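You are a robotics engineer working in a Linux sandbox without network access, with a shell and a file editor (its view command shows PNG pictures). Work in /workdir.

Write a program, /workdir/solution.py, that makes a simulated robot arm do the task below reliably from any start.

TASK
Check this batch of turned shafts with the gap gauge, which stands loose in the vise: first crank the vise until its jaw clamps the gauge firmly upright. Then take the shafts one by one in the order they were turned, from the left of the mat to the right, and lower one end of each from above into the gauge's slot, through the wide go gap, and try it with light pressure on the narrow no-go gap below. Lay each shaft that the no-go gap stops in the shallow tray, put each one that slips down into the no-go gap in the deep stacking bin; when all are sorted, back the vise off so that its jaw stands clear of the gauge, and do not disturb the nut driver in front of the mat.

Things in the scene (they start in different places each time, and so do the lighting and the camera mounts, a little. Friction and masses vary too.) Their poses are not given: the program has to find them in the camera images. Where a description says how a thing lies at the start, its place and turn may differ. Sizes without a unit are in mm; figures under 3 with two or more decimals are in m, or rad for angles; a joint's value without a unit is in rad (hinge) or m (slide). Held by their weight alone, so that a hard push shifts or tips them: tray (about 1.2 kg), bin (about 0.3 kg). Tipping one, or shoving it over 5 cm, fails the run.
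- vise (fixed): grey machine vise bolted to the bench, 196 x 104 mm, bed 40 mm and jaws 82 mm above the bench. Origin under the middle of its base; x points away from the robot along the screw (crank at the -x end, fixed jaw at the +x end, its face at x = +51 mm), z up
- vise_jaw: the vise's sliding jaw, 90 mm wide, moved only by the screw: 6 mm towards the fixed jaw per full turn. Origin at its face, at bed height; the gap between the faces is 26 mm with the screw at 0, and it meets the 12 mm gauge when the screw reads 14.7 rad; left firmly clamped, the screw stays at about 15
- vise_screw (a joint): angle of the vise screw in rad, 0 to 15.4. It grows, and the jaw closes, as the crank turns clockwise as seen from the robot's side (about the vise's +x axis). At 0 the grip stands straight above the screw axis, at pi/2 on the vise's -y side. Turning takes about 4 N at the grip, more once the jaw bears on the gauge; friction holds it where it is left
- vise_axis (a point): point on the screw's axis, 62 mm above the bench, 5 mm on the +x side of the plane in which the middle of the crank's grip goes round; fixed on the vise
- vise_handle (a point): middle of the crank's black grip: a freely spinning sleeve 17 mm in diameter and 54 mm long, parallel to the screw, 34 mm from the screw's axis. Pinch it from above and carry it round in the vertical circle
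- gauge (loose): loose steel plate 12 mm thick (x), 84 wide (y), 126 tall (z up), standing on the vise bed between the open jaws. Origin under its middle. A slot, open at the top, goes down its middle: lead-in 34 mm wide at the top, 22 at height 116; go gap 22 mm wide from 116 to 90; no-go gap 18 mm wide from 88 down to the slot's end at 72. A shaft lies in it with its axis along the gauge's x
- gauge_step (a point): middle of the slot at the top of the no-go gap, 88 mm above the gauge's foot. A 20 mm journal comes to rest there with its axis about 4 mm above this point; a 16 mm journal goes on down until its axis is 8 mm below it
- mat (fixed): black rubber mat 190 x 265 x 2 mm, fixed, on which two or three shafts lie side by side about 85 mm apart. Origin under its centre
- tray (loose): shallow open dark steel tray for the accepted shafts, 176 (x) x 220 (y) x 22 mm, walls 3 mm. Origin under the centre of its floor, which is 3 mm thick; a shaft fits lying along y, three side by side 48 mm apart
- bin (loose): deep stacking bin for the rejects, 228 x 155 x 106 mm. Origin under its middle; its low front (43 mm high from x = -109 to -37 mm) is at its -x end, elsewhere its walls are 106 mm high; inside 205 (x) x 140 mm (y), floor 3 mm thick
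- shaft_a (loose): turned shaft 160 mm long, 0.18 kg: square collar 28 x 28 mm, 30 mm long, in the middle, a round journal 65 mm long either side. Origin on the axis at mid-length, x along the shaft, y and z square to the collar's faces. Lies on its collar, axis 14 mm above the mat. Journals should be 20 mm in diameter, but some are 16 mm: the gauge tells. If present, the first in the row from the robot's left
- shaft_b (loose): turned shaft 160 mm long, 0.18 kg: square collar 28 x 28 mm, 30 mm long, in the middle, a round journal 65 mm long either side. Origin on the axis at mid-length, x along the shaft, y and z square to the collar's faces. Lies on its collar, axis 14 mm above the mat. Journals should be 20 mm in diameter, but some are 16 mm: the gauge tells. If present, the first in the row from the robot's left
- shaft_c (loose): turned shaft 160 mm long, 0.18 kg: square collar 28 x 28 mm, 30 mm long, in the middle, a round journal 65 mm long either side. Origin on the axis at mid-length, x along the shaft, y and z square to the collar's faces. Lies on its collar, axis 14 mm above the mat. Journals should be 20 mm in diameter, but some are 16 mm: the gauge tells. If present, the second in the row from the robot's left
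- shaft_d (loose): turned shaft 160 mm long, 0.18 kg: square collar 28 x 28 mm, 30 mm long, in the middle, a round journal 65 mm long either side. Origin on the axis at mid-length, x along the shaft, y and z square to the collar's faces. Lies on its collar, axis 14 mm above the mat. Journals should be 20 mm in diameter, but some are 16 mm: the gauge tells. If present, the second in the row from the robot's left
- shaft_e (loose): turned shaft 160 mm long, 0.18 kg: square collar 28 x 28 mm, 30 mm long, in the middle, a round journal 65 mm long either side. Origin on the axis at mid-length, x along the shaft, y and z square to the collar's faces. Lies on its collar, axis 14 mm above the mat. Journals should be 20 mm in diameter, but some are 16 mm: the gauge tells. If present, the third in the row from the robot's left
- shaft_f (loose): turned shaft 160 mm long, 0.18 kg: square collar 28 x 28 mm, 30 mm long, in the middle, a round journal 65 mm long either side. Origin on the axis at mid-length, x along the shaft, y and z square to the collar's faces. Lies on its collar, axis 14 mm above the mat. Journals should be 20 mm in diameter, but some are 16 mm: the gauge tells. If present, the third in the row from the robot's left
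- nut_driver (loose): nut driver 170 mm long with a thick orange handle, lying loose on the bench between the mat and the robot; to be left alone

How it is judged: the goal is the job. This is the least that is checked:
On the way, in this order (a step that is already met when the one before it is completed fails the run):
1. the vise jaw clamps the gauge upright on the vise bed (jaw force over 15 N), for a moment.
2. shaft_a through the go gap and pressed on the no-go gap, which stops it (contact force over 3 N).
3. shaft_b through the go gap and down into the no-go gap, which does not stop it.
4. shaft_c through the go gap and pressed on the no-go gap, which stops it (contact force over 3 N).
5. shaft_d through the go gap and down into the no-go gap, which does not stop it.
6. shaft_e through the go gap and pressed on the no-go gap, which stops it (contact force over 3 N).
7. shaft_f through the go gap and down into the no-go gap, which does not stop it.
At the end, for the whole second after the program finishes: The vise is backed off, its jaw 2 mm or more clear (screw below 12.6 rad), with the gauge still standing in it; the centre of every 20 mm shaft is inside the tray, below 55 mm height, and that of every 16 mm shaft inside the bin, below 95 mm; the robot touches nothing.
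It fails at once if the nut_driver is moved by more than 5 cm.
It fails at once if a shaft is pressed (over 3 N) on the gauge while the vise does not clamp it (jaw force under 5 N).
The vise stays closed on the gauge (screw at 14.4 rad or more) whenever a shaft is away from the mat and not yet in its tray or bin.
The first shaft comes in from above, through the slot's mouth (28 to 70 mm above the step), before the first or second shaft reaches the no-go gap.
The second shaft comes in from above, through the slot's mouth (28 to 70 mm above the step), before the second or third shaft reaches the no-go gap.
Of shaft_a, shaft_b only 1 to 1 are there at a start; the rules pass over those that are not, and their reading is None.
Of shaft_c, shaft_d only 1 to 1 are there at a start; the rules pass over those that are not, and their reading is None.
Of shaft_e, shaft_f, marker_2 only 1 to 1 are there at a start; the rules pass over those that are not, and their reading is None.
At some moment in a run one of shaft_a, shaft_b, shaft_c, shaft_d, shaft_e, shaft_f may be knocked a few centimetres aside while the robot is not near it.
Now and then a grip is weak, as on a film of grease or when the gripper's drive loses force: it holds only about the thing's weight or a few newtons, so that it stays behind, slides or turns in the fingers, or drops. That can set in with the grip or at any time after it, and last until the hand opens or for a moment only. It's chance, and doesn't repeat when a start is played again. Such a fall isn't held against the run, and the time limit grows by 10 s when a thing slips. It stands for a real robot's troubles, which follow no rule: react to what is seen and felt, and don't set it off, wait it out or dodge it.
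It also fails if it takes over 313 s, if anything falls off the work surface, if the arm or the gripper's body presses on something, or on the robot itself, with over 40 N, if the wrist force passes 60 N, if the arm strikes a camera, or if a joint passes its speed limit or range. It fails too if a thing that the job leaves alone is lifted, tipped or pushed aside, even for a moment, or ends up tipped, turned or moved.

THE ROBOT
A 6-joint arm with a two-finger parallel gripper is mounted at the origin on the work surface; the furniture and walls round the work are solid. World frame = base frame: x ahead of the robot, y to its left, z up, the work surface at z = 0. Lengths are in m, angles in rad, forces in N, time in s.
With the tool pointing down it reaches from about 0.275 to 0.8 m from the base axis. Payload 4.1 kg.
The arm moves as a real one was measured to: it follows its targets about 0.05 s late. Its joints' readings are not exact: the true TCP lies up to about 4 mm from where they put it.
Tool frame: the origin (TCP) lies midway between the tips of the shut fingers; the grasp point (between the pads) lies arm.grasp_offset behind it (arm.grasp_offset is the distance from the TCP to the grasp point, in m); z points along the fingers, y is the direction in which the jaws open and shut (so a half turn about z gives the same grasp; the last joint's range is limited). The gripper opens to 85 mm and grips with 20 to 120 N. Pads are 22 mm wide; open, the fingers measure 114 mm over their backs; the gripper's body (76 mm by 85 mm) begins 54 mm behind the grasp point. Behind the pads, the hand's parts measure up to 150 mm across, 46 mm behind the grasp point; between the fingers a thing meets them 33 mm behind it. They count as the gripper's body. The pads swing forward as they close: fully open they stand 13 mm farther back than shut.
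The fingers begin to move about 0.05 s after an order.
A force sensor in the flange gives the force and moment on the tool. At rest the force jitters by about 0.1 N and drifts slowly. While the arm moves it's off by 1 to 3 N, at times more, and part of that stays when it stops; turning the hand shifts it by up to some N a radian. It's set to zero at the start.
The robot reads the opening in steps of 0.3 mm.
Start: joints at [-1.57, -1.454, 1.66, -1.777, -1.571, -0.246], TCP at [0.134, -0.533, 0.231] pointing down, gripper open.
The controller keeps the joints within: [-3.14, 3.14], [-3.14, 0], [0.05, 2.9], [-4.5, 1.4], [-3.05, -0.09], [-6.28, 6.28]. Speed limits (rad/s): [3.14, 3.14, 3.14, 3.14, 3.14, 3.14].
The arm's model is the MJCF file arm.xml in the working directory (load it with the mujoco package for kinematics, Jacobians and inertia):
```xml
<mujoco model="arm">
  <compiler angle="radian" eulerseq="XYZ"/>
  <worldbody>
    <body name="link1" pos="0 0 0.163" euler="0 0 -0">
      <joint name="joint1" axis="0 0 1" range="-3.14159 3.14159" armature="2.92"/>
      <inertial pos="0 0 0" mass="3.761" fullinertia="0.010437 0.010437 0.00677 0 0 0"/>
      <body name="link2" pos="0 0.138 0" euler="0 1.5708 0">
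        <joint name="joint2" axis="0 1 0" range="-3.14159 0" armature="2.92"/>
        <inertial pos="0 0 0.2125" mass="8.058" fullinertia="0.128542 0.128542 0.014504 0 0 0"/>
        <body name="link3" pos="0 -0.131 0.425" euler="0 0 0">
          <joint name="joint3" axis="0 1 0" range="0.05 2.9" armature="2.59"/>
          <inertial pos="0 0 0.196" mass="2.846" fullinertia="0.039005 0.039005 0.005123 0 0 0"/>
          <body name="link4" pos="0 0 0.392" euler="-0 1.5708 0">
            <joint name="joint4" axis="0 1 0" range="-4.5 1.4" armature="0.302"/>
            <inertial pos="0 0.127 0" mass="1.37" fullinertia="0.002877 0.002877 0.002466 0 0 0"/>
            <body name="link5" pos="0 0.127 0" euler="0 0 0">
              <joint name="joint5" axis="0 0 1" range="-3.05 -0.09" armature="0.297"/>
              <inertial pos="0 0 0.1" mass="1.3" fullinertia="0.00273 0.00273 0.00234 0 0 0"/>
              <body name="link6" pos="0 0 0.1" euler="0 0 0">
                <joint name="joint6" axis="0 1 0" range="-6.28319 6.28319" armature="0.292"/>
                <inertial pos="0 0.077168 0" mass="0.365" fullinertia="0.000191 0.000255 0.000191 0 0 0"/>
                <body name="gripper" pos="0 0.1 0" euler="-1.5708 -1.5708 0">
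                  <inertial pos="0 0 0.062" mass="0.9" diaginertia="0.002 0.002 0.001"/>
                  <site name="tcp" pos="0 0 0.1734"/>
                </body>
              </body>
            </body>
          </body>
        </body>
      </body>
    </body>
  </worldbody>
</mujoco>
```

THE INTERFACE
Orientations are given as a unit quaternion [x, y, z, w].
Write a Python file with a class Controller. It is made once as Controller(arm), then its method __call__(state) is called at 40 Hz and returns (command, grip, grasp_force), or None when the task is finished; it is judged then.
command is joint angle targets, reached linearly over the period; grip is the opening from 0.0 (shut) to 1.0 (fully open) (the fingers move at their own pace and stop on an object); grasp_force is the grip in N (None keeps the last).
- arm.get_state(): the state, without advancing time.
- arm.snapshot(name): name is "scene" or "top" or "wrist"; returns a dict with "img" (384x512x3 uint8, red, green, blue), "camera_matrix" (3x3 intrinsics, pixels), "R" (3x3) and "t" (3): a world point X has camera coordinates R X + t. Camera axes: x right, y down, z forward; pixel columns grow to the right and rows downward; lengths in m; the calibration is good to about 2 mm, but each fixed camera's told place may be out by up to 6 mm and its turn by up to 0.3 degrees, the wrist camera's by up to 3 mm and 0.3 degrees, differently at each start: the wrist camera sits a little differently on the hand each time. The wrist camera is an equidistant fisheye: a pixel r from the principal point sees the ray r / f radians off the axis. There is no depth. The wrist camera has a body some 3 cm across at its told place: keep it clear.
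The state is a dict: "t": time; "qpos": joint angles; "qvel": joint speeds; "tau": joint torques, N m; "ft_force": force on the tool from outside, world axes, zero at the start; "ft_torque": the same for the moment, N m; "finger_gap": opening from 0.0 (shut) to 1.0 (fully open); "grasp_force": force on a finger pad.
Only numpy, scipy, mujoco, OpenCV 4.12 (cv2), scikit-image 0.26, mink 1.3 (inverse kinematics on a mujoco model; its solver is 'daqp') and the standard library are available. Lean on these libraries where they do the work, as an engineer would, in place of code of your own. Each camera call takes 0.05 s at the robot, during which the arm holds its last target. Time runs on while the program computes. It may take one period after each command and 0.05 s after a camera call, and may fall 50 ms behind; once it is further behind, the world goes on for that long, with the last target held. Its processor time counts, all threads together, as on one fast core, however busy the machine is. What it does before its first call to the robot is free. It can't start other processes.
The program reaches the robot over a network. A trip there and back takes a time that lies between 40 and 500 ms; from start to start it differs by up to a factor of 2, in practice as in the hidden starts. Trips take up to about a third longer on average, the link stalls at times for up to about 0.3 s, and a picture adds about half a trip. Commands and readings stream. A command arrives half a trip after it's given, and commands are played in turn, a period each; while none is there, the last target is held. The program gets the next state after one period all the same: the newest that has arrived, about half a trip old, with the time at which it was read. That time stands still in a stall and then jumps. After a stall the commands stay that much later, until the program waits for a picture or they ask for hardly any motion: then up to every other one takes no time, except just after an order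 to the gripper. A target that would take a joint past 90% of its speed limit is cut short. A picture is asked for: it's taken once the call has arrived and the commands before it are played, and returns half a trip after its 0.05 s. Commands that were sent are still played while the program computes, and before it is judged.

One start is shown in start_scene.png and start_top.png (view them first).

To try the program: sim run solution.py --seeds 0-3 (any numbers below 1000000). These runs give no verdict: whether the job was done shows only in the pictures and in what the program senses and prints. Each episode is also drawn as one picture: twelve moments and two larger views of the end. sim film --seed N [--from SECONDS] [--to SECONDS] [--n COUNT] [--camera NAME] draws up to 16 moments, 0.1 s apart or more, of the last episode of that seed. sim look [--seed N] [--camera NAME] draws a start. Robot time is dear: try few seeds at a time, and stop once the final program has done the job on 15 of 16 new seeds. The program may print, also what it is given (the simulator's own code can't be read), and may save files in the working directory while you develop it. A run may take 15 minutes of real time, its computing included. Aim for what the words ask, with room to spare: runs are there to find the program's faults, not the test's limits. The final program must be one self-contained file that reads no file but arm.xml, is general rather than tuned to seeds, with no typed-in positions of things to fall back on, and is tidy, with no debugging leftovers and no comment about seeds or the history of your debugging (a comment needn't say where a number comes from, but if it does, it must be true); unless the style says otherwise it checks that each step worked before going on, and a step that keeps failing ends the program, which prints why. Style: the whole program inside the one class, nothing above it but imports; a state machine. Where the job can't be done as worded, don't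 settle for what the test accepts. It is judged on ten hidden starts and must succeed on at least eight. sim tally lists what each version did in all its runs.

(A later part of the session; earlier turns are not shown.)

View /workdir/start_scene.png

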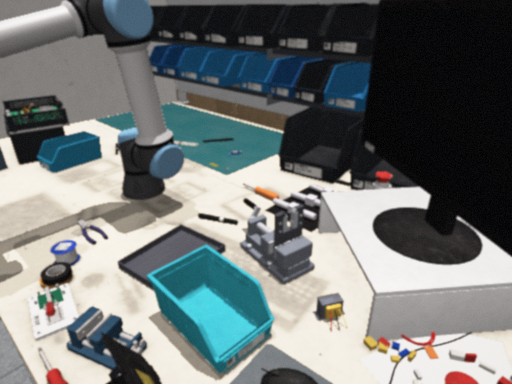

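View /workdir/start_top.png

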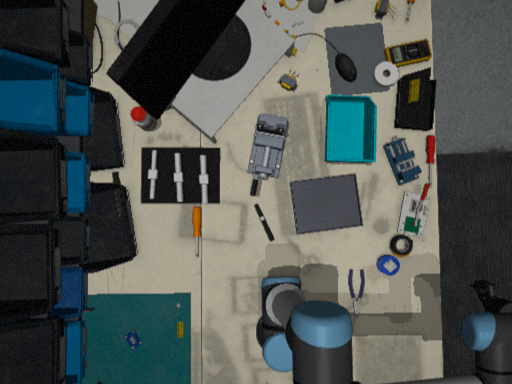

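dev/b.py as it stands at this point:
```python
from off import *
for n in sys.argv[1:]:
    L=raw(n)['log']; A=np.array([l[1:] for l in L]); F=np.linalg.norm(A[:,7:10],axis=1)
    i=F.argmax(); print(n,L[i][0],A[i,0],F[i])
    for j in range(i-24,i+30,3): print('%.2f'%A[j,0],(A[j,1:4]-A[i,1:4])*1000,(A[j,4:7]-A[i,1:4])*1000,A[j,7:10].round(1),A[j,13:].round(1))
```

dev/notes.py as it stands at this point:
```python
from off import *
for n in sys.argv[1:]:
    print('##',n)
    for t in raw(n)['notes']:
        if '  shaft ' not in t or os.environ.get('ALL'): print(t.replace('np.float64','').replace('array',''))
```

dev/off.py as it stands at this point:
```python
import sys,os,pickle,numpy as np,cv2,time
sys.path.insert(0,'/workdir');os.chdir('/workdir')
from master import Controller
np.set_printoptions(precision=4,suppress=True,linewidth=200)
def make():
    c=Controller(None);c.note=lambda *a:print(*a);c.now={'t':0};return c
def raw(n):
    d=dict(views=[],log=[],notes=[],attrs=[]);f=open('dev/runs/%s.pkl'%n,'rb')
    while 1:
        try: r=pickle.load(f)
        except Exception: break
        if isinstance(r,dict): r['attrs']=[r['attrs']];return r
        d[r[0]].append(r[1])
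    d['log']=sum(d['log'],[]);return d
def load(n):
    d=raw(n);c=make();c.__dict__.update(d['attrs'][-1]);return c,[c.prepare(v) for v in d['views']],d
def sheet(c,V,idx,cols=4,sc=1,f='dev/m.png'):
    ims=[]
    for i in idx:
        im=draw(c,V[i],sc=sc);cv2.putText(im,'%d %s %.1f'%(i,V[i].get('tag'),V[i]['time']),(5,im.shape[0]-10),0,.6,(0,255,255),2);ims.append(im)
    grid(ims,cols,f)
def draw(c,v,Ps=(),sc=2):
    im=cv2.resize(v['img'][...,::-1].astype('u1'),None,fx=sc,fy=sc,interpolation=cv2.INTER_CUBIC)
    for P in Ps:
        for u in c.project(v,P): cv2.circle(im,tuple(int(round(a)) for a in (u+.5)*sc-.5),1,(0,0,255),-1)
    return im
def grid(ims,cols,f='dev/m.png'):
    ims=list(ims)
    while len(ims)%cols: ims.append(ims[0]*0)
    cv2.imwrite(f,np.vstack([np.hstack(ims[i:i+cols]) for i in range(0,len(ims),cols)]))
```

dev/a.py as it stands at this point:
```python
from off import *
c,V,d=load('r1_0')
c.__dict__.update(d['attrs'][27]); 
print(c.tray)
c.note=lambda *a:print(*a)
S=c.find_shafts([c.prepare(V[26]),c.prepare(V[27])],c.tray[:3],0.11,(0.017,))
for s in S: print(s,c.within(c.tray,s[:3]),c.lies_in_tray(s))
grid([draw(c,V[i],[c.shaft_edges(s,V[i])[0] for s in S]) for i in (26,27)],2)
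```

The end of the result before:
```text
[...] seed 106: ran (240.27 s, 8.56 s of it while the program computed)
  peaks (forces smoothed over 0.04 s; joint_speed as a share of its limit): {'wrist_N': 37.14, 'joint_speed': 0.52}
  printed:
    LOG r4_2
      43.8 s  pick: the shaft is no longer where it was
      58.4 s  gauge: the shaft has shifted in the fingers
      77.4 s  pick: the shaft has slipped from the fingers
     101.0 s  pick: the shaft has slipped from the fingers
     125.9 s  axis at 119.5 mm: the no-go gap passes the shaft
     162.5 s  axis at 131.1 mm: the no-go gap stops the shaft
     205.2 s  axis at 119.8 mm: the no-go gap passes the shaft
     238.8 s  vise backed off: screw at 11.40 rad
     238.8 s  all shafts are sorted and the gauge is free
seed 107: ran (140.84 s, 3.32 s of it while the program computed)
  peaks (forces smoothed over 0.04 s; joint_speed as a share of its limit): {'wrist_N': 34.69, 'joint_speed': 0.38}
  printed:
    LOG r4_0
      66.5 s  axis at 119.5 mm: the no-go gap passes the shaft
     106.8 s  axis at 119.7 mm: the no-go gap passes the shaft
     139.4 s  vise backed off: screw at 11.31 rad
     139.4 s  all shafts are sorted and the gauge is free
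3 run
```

```bash
cd /workdir && python dev/b.py r3_1; python dev/notes.py r3_1 | sed -n 20,45p | cut -c1-200; python dev/notes.py r4_2 | sed -n 10,52p | cut -c1-200;python dev/notes.py r3_0 | sed -n 22,32p | cut -c1-200; sim tally | tail -3
```

```bash
cd /workdir && cat > dev/ends.py <<'E'
import sys,glob,cv2,numpy as np,os
ims=[]
for s in sys.argv[1:]:
    f=max(glob.glob('/workdir/pics/film_*_%s.png'%s),key=os.path.getmtime); im=cv2.imread(f)[675:].copy()
    im=np.hstack([im[:400,:600],im[:400,720:1140]])
    cv2.putText(im,s,(5,390),0,1,(0,255,255),2); ims.append(im)
if len(ims)%2: ims.append(ims[0]*0)
cv2.imwrite('/workdir/dev/m.png',np.vstack([np.hstack(ims[i:i+2]) for i in range(0,len(ims),2)]))
E
python dev/ends.py 102 103 104 105 106 107
```

View /workdir/dev/m.png

```text
r3_1 pick 92.4167 60.172965000955905
91.81 [ 1.1254 -0.2795 -2.2601] [ 1.0245 -0.3163 -2.0336] [-5.5 -1.8 14.8] [47.9  7.5]
91.88 [ 1.1987 -0.2457 -2.3879] [ 1.0245 -0.3163 -2.0336] [-8.5 -2.6 21. ] [47.9 10.4]
91.97 [ 1.1119 -0.2632 -1.7685] [ 1.0245 -0.3163 -1.8148] [-0.3 -0.3  1. ] [47.9  0.4]
92.03 [ 1.1393 -0.2689 -1.8187] [ 1.0245 -0.3163 -0.6336] [ 0.6 -0.1  1.2] [47.9  0.5]
92.11 [ 1.1655 -0.2757 -1.8651] [ 1.0245 -0.3163 -0.6336] [ 0.7 -0.1  1.6] [47.9  0.8]
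92.18 [ 1.039  -0.3027 -1.5577] [ 1.0245 -0.3163 -0.6336] [ 0.   0.1 -0.3] [47.9  0. ]
92.26 [ 1.0657 -0.307  -0.6582] [ 1.0245 -0.3163 -0.6336] [ 0.1 -0.   0.3] [47.9  0. ]
92.33 [ 1.107  -0.3047 -0.5582] [ 1.0245 -0.3163 -0.6336] [ 4.1 -0.   2.9] [38.6  2.1]
92.42 [0. 0. 0.] [ 1.0245 -0.3163 -0.6336] [-34.5  -5.4  49. ] [28.2 46.3]
92.47 [-0.0412  0.01    0.195 ] [ 1.0245 -0.3163 -0.6336] [-29.9  -4.9  40.2] [28.2 49.1]
92.56 [-0.057   0.0153  0.1979] [ 1.0245 -0.3163 -0.473 ] [-29.7  -4.9  39.8] [28.2 49. ]
92.63 [-0.0531  0.0128  0.1991] [ 1.0245 -0.3163  1.7401] [-29.4  -4.9  40. ] [28.2 49. ]
92.72 [-0.0531  0.0128  0.1991] [ 1.0245 -0.3163  6.0382] [-29.7  -4.9  39.8] [28.2 49. ]
92.78 [-0.0749  0.0056  0.4431] [ 1.0245 -0.3163 11.7629] [-12.7  -0.3  15.1] [27.9 48.1]
92.86 [ 0.7523 -0.2526  2.2717] [ 1.0245 -0.3163 18.2558] [ 0.3 -0.2 -3. ] [27.6 49.7]
92.93 [ 0.7741 -0.3514  6.4363] [ 1.0245 -0.3163 24.8585] [ 0.6 -0.5 -3.1] [27.6 49.7]
93.02 [ 0.8262 -0.3589 12.9387] [ 1.0245 -0.3163 30.9124] [ 0.2 -0.  -2.4] [27.6 49.7]
93.08 [ 0.8682 -0.3498 18.7968] [ 1.0245 -0.3163 35.7593] [-0.1  0.2 -1.8] [27.6 49.7]
  66.6 [14] laid False [-0.0001  0.0001  0.0104] [-0.098  -0.3511 -0.5717]
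  69.3 [15] bin [ 0.6683 -0.2519  0.0032 -0.0425] 1.0
  69.3 [15] cover 0.971
  69.3 [15] == the shaft is in the bin
  72.0 [17] screw 14.8147 14.2738 1.0
  78.7 [17] crank 15.0216 32.9035 [-2.2315  0.0874 -0.3128] [-0.0015  0.0011  0.0007] 0.0151
  80.0 [17] == vise tight: screw at about 15.02 rad, 33 N at the grip
  84.8 [20] pick [ 0.4699  0.239   0.0184 -0.0232  0.0062  0.0099] 0.9529 0.9891
  84.8 [20] grasp (0.001, 0.004, ('shoulders', ([0.4699, 0.239 , 0.0279]), ([-1.594,  0.   , -0.   ]), 0.048))
  92.6 [20] gripped 0.0282 [-29.7123  -4.8621  39.7621] True [-0.0009  0.0004 -0.0013]
  94.0 [20] == the shaft was hemmed in: moving it to a free place by its shoulders
  94.0 [20] room (([0.4423, 0.2794, 0.018 ]), ((0.05235987755982989), 0, 0)) 0.018
 106.9 [24] pick [ 0.4438  0.279   0.0183  0.0502 -0.0044  0.0099] 0.9755 0.9783
 106.9 [24] grasp (0.004, 0.004, ('flats', ([0.4438, 0.279 , 0.01  ]), ([0.0502, 0.    , 0.    ]), 0.046))
 111.9 [24] gripped 0.026 [-4.8495 -3.9053  9.0595] False [ 0.0001 -0.0001  0.0003]
 115.3 [25] held [-0.0009  0.0006 -0.0009] [ 0.0004 -0.0037 -0.    ] 0.7586 0.026
 115.3 [25] gauge -0.0076 -0.0004 0.8182
 121.4 [25] pressed True 0.1315 [-2.1559  0.4737  7.7164] -0.0
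 122.5 [25] == axis at 131.5 mm: the no-go gap stops the shaft
 122.5 [25] room (([ 0.3394, -0.2077,  0.019 ]), ((-1.5353101606909674), 0, 0.0)) 0.003
 125.0 [26] held [-0.0009  0.0001 -0.0009] [-0.0001 -0.0061 -0.    ] 0.8966 0.026
 128.5 [26] laid True [-0.0001  0.0001  0.0001] [ 0.0682  0.0233 -0.3066]
 132.9 [28] tray [ 0.3874 -0.2211  0.0007  0.035 ] 1.0
 132.9 [28] == the shaft is in the tray
 135.9 [30] screw 14.8081 14.2408 0.9643
 142.4 [30] crank 15.0203 32.7484 [-1.9285  0.3288  0.0351] [-0.0015  0.001   0.0006] 0.0151
  36.0 [7] bin [ 0.6242 -0.1584  0.0024  0.0251] 1.0
  38.6 [9] tray [ 0.3894 -0.1933  0.0013  0.0128] 0.995
  43.8 [12] pick [ 0.5084  0.4134  0.0182  0.0587 -0.0155  0.008 ] 0.6594 0.0109
  43.8 [12] == pick: the shaft is no longer where it was
  50.3 [16] pick [ 0.5851  0.4438  0.021   0.0084 -0.0002  0.008 ] 0.9509 0.9565
  50.3 [16] grasp (0.0032299110795736712, 0.004, ('flats', ([0.5851, 0.4438, 0.01  ]), ([0.0084, 0.    , 0.    ]), 0.046))
  55.0 [16] gripped 0.026 [-0.0843 -1.0363  3.188 ] False [0.0002 0.     0.0004]
  58.4 [17] held [0.0016 0.0002 0.0029] [ 0.0056 -0.0629 -0.    ] 0.7241 0.026
  58.4 [17] == gauge: the shaft has shifted in the fingers
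  58.4 [17] room (([0.5057, 0.4143, 0.018 ]), ((-0.05235987755982989), 0, 0)) 0.0175
  72.2 [21] pick [ 0.5061  0.4155  0.0197 -0.0546 -0.0173  0.0081] 0.9701 0.9674
  72.2 [21] grasp (0.0034077569691189752, 0.004, ('flats', ([0.5061, 0.4155, 0.01  ]), ([-0.0546,  0.    ,  0.    ]), 0.039))
  76.8 [21] gripped 0.026 [ 0.2256 -1.2601  4.4481] False [0.0002 0.     0.0004]
  77.4 [21] == pick: the shaft has slipped from the fingers
  85.9 [26] screw 14.7785 14.9466 1.0
  92.5 [26] crank 14.9892 34.0666 [-2.4319  0.3717  0.4095] [-0.0017  0.0006  0.0005] 0.0151
  93.8 [26] == vise tight: screw at about 14.99 rad, 34 N at the grip
  95.8 [27] pick [ 0.5064  0.4167  0.0197 -0.0558 -0.0183  0.0081] 0.962 0.9565
  95.8 [27] grasp (0.0032038999618658774, 0.004, ('flats', ([0.5064, 0.4167, 0.01  ]), ([-0.0558,  0.    ,  0.    ]), 0.046))
 100.3 [27] gripped 0.026 [-0.2609 -0.4755  4.3484] False [0.0002 0.     0.0004]
 101.0 [27] == pick: the shaft has slipped from the fingers
 107.8 [31] pick [ 0.5063  0.418   0.0196 -0.0575 -0.016   0.008 ] 0.9783 0.9674
 107.8 [31] grasp (0.003108722500687771, 0.004, ('flats', ([0.5063, 0.418 , 0.01  ]), ([-0.0575,  0.    ,  0.    ]), 0.046))
 112.4 [31] gripped 0.026 [-0.8729 -0.4069  4.0963] False [0.0002 0.     0.0004]
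 115.6 [32] held [-0.001   0.0001  0.0001] [ 0.0028 -0.023  -0.    ] 0.7931 0.026
 115.6 [32] gauge -0.0033 -0.0002 0.8409
 124.6 [32] pressed True 0.1195 [-1.936  -0.0761  7.7322] 0.0
 125.9 [32] == axis at 119.5 mm: the no-go gap passes the shaft
 127.4 [33] held [-0.001   0.0005  0.    ] [ 0.0004 -0.0037 -0.    ] 0.8276 0.026
 130.4 [33] laid False [-0.0001  0.0001  0.0103] [ 0.0317  0.2845 -0.0739]
 132.9 [34] bin [ 0.6243 -0.1585  0.0027  0.0249] 1.0
 132.9 [34] cover 0.9962
 132.9 [34] == the shaft is in the bin
 135.6 [36] screw 14.8021 14.874 1.0
 141.9 [36] crank 14.9975 34.4456 [-2.1723  0.4243  0.4793] [-0.0018  0.0004  0.0003] 0.0151
 143.3 [36] == vise tight: screw at about 15.00 rad, 34 N at the grip
 147.6 [39] pick [ 0.5314  0.3331  0.0186 -0.0556 -0.0028  0.0101] 0.9746 0.9783
 147.6 [39] grasp (0.004, 0.004, ('flats', ([0.5314, 0.3331, 0.01  ]), ([-0.0556,  0.    ,  0.    ]), 0.046))
 152.2 [39] gripped 0.026 [-0.7202 -1.5017  4.7098] False [0.0002 0.     0.0004]
 155.2 [40] held [0.0016 0.0006 0.0033] [-0.0022  0.0747 -0.    ] 0.6207 0.026
 155.2 [40] gauge -0.0034 -0.0003 0.8182
 161.4 [40] pressed True 0.1311 [-2.6101 -0.6755  7.5123] -0.0001
 162.5 [40] == axis at 131.1 mm: the no-go gap stops the shaft
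  66.5 [15] cover 0.999
  66.5 [15] == the shaft is in the bin
  69.1 [17] screw 14.833 14.7398 1.0
  75.3 [17] crank 15.021 29.9289 [-1.5456 -1.4121 -1.4084] [-0.0015  0.0007  0.0007] 0.0151
  76.6 [17] == vise tight: screw at about 15.02 rad, 30 N at the grip
  81.1 [20] pick [ 0.5001  0.3854  0.0184  0.1243 -0.0061  0.008 ] 0.9179 0.9348
  81.1 [20] grasp (0.004, 0.004, ('flats', ([0.5001, 0.3854, 0.0103]), ([0.1243, 0.    , 0.    ]), 0.046))
  85.7 [20] gripped 0.026 [-0.9202 -0.8769  4.128 ] False [0.0002 0.     0.0003]
  89.1 [21] held [ 0.0001 -0.0001 -0.0024] [ 0.0145 -0.0301 -0.    ] 0.8276 0.0257
  89.1 [21] gauge -0.0074 -0.0004 0.8864
  97.8 [21] pressed True 0.1216 [-1.0886 -0.3297  8.0892] -0.0001
version 14, dev/run_r3.py: 3 runs, on seeds 102-104; peak wrist force 53 N, highest fall 4 mm, largest shift of a thing to be left alone 0 mm
version 15, dev/run_r4.py: 3 runs, on seeds 105-107; peak wrist force 37 N, highest fall 5 mm, largest shift of a thing to be left alone 0 mm
The program as it stands hasn't run.
```

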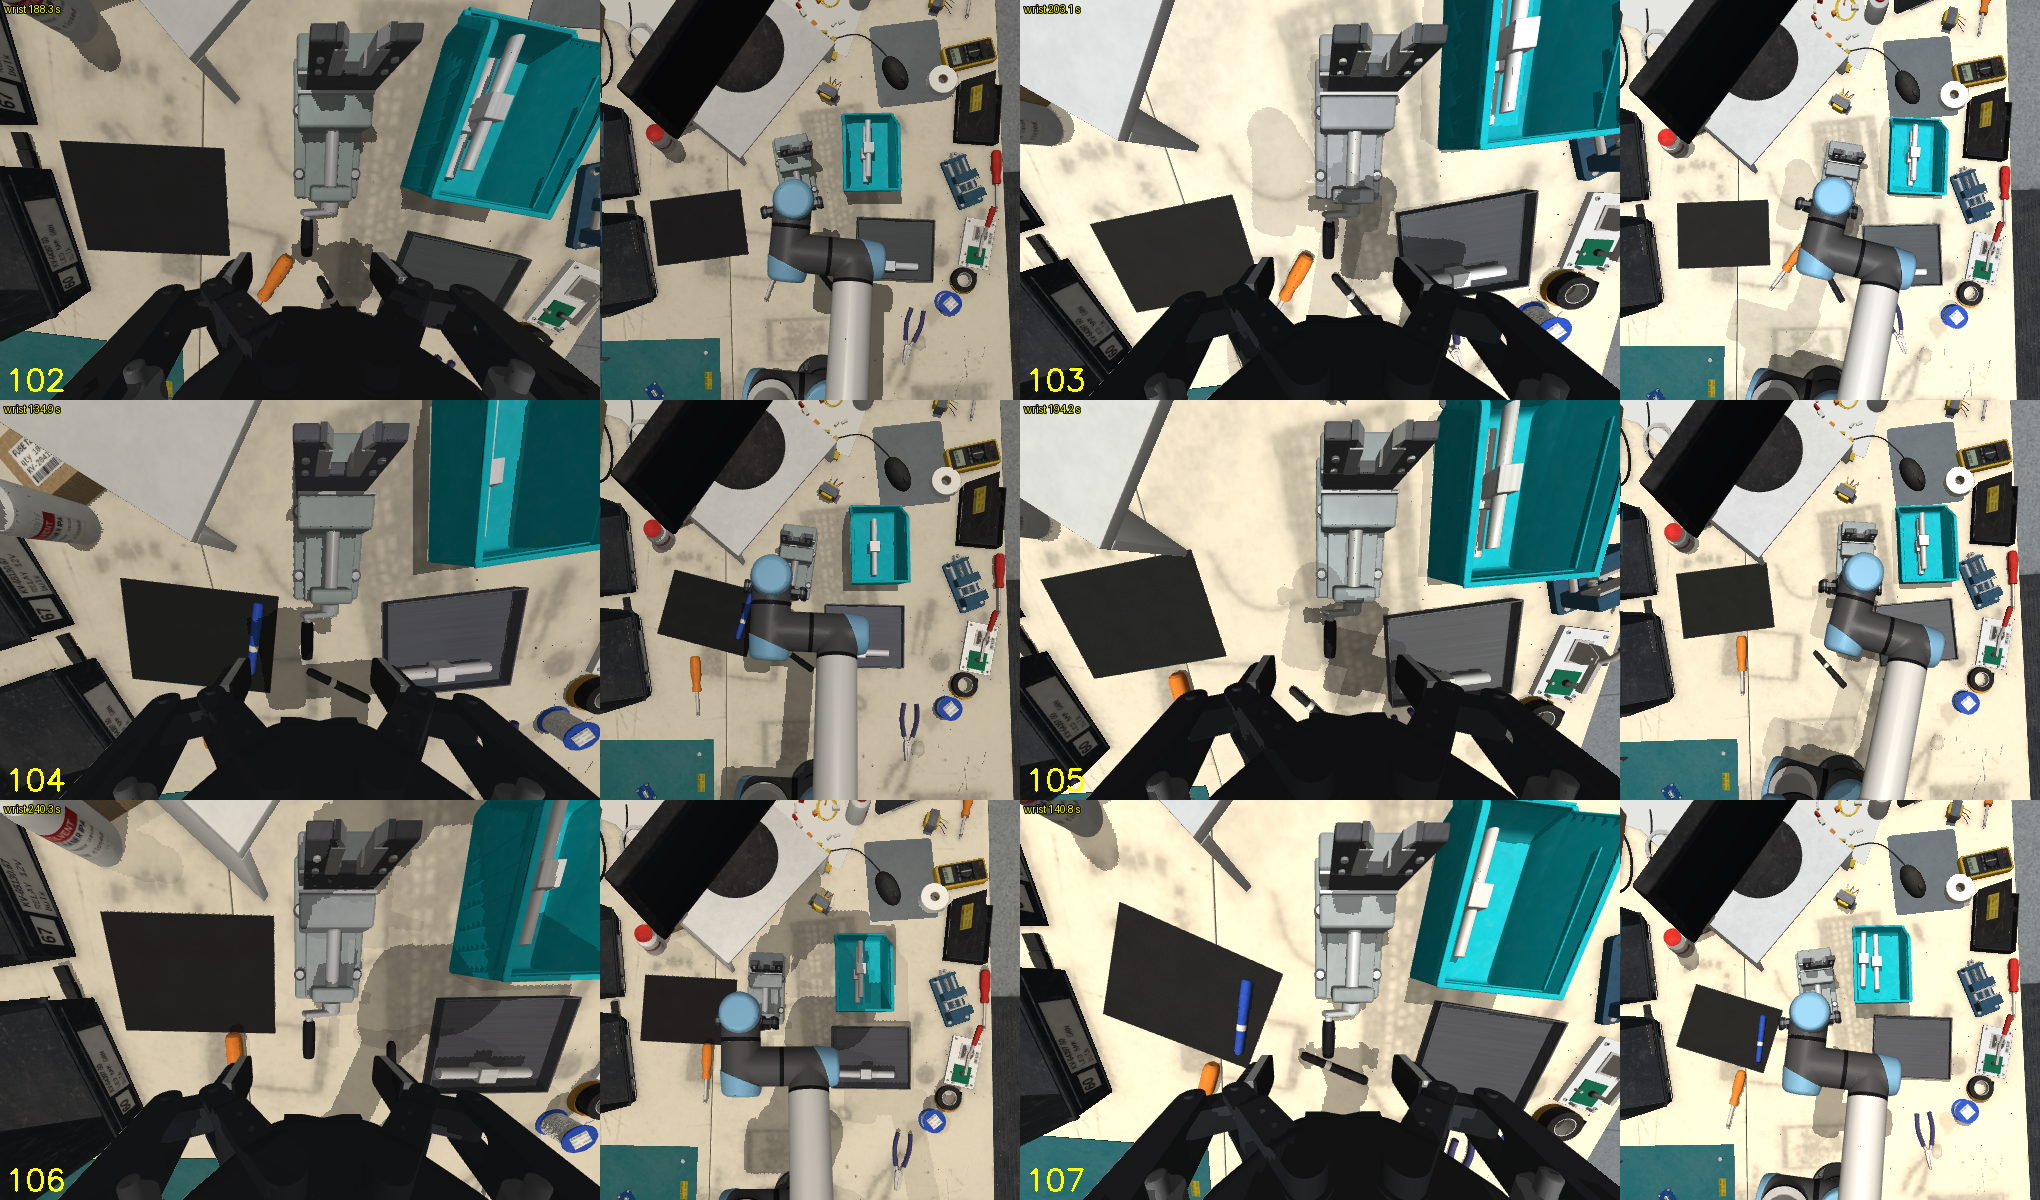

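```bash
cd /workdir && cat > dev/a.py <<'E'
from off import *
ims=[]
for n,i in (('r4_2',17),('r4_2',40),('r4_2',32),('r3_0',21),('r2_0',19),('d4_0',25)):
    c,V,d=load(n); c.__dict__.update(d['attrs'][i]); v=c.prepare(V[i]); c.now={'t':0,'finger_gap':v['gap']/.085}
    out={}
    def note(*a): print(*a); out['a']=a
    c.note=note; ok=c.held_squarely(v)
    yaw=np.arctan2(v['tool'][1,0],v['tool'][0,0]); e=np.array([*(v['tcp']+.008*c.UP),yaw,0,.0101 if c.shaft[5]>.009 else .0081])
    h=e.copy(); h[:3]=c.at(e,*out['a'][1]); h[3:]+=out['a'][2]
    ims.append(draw(c,v,[c.shaft_edges(h,v,(1,))[0]],sc=3)[250:900,480:1130])
grid(ims,3)
E
python dev/a.py
```

View /workdir/dev/m.png

```text
held [0.0016 0.0002 0.0029] [ 0.0056 -0.0629 -0.    ] 0.7241379310344828 0.02600263466042155
held [0.0016 0.0006 0.0033] [-0.0022  0.0747 -0.    ] 0.6206896551724138 0.02600263466042155
held [-0.001   0.0001  0.0001] [ 0.0028 -0.023  -0.    ] 0.7931034482758621 0.02600263466042155
held [ 0.0001 -0.0001 -0.0024] [ 0.0145 -0.0301 -0.    ] 0.8275862068965517 0.025728922716627637
held [-0.0003  0.0005  0.0004] [ 0.0016 -0.0528  0.    ] 0.8793103448275862 0.02600263466042155
held [0.0008 0.0005 0.0025] [-0.0035  0.0363 -0.    ] 0.6379310344827587 0.02600263466042155
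```

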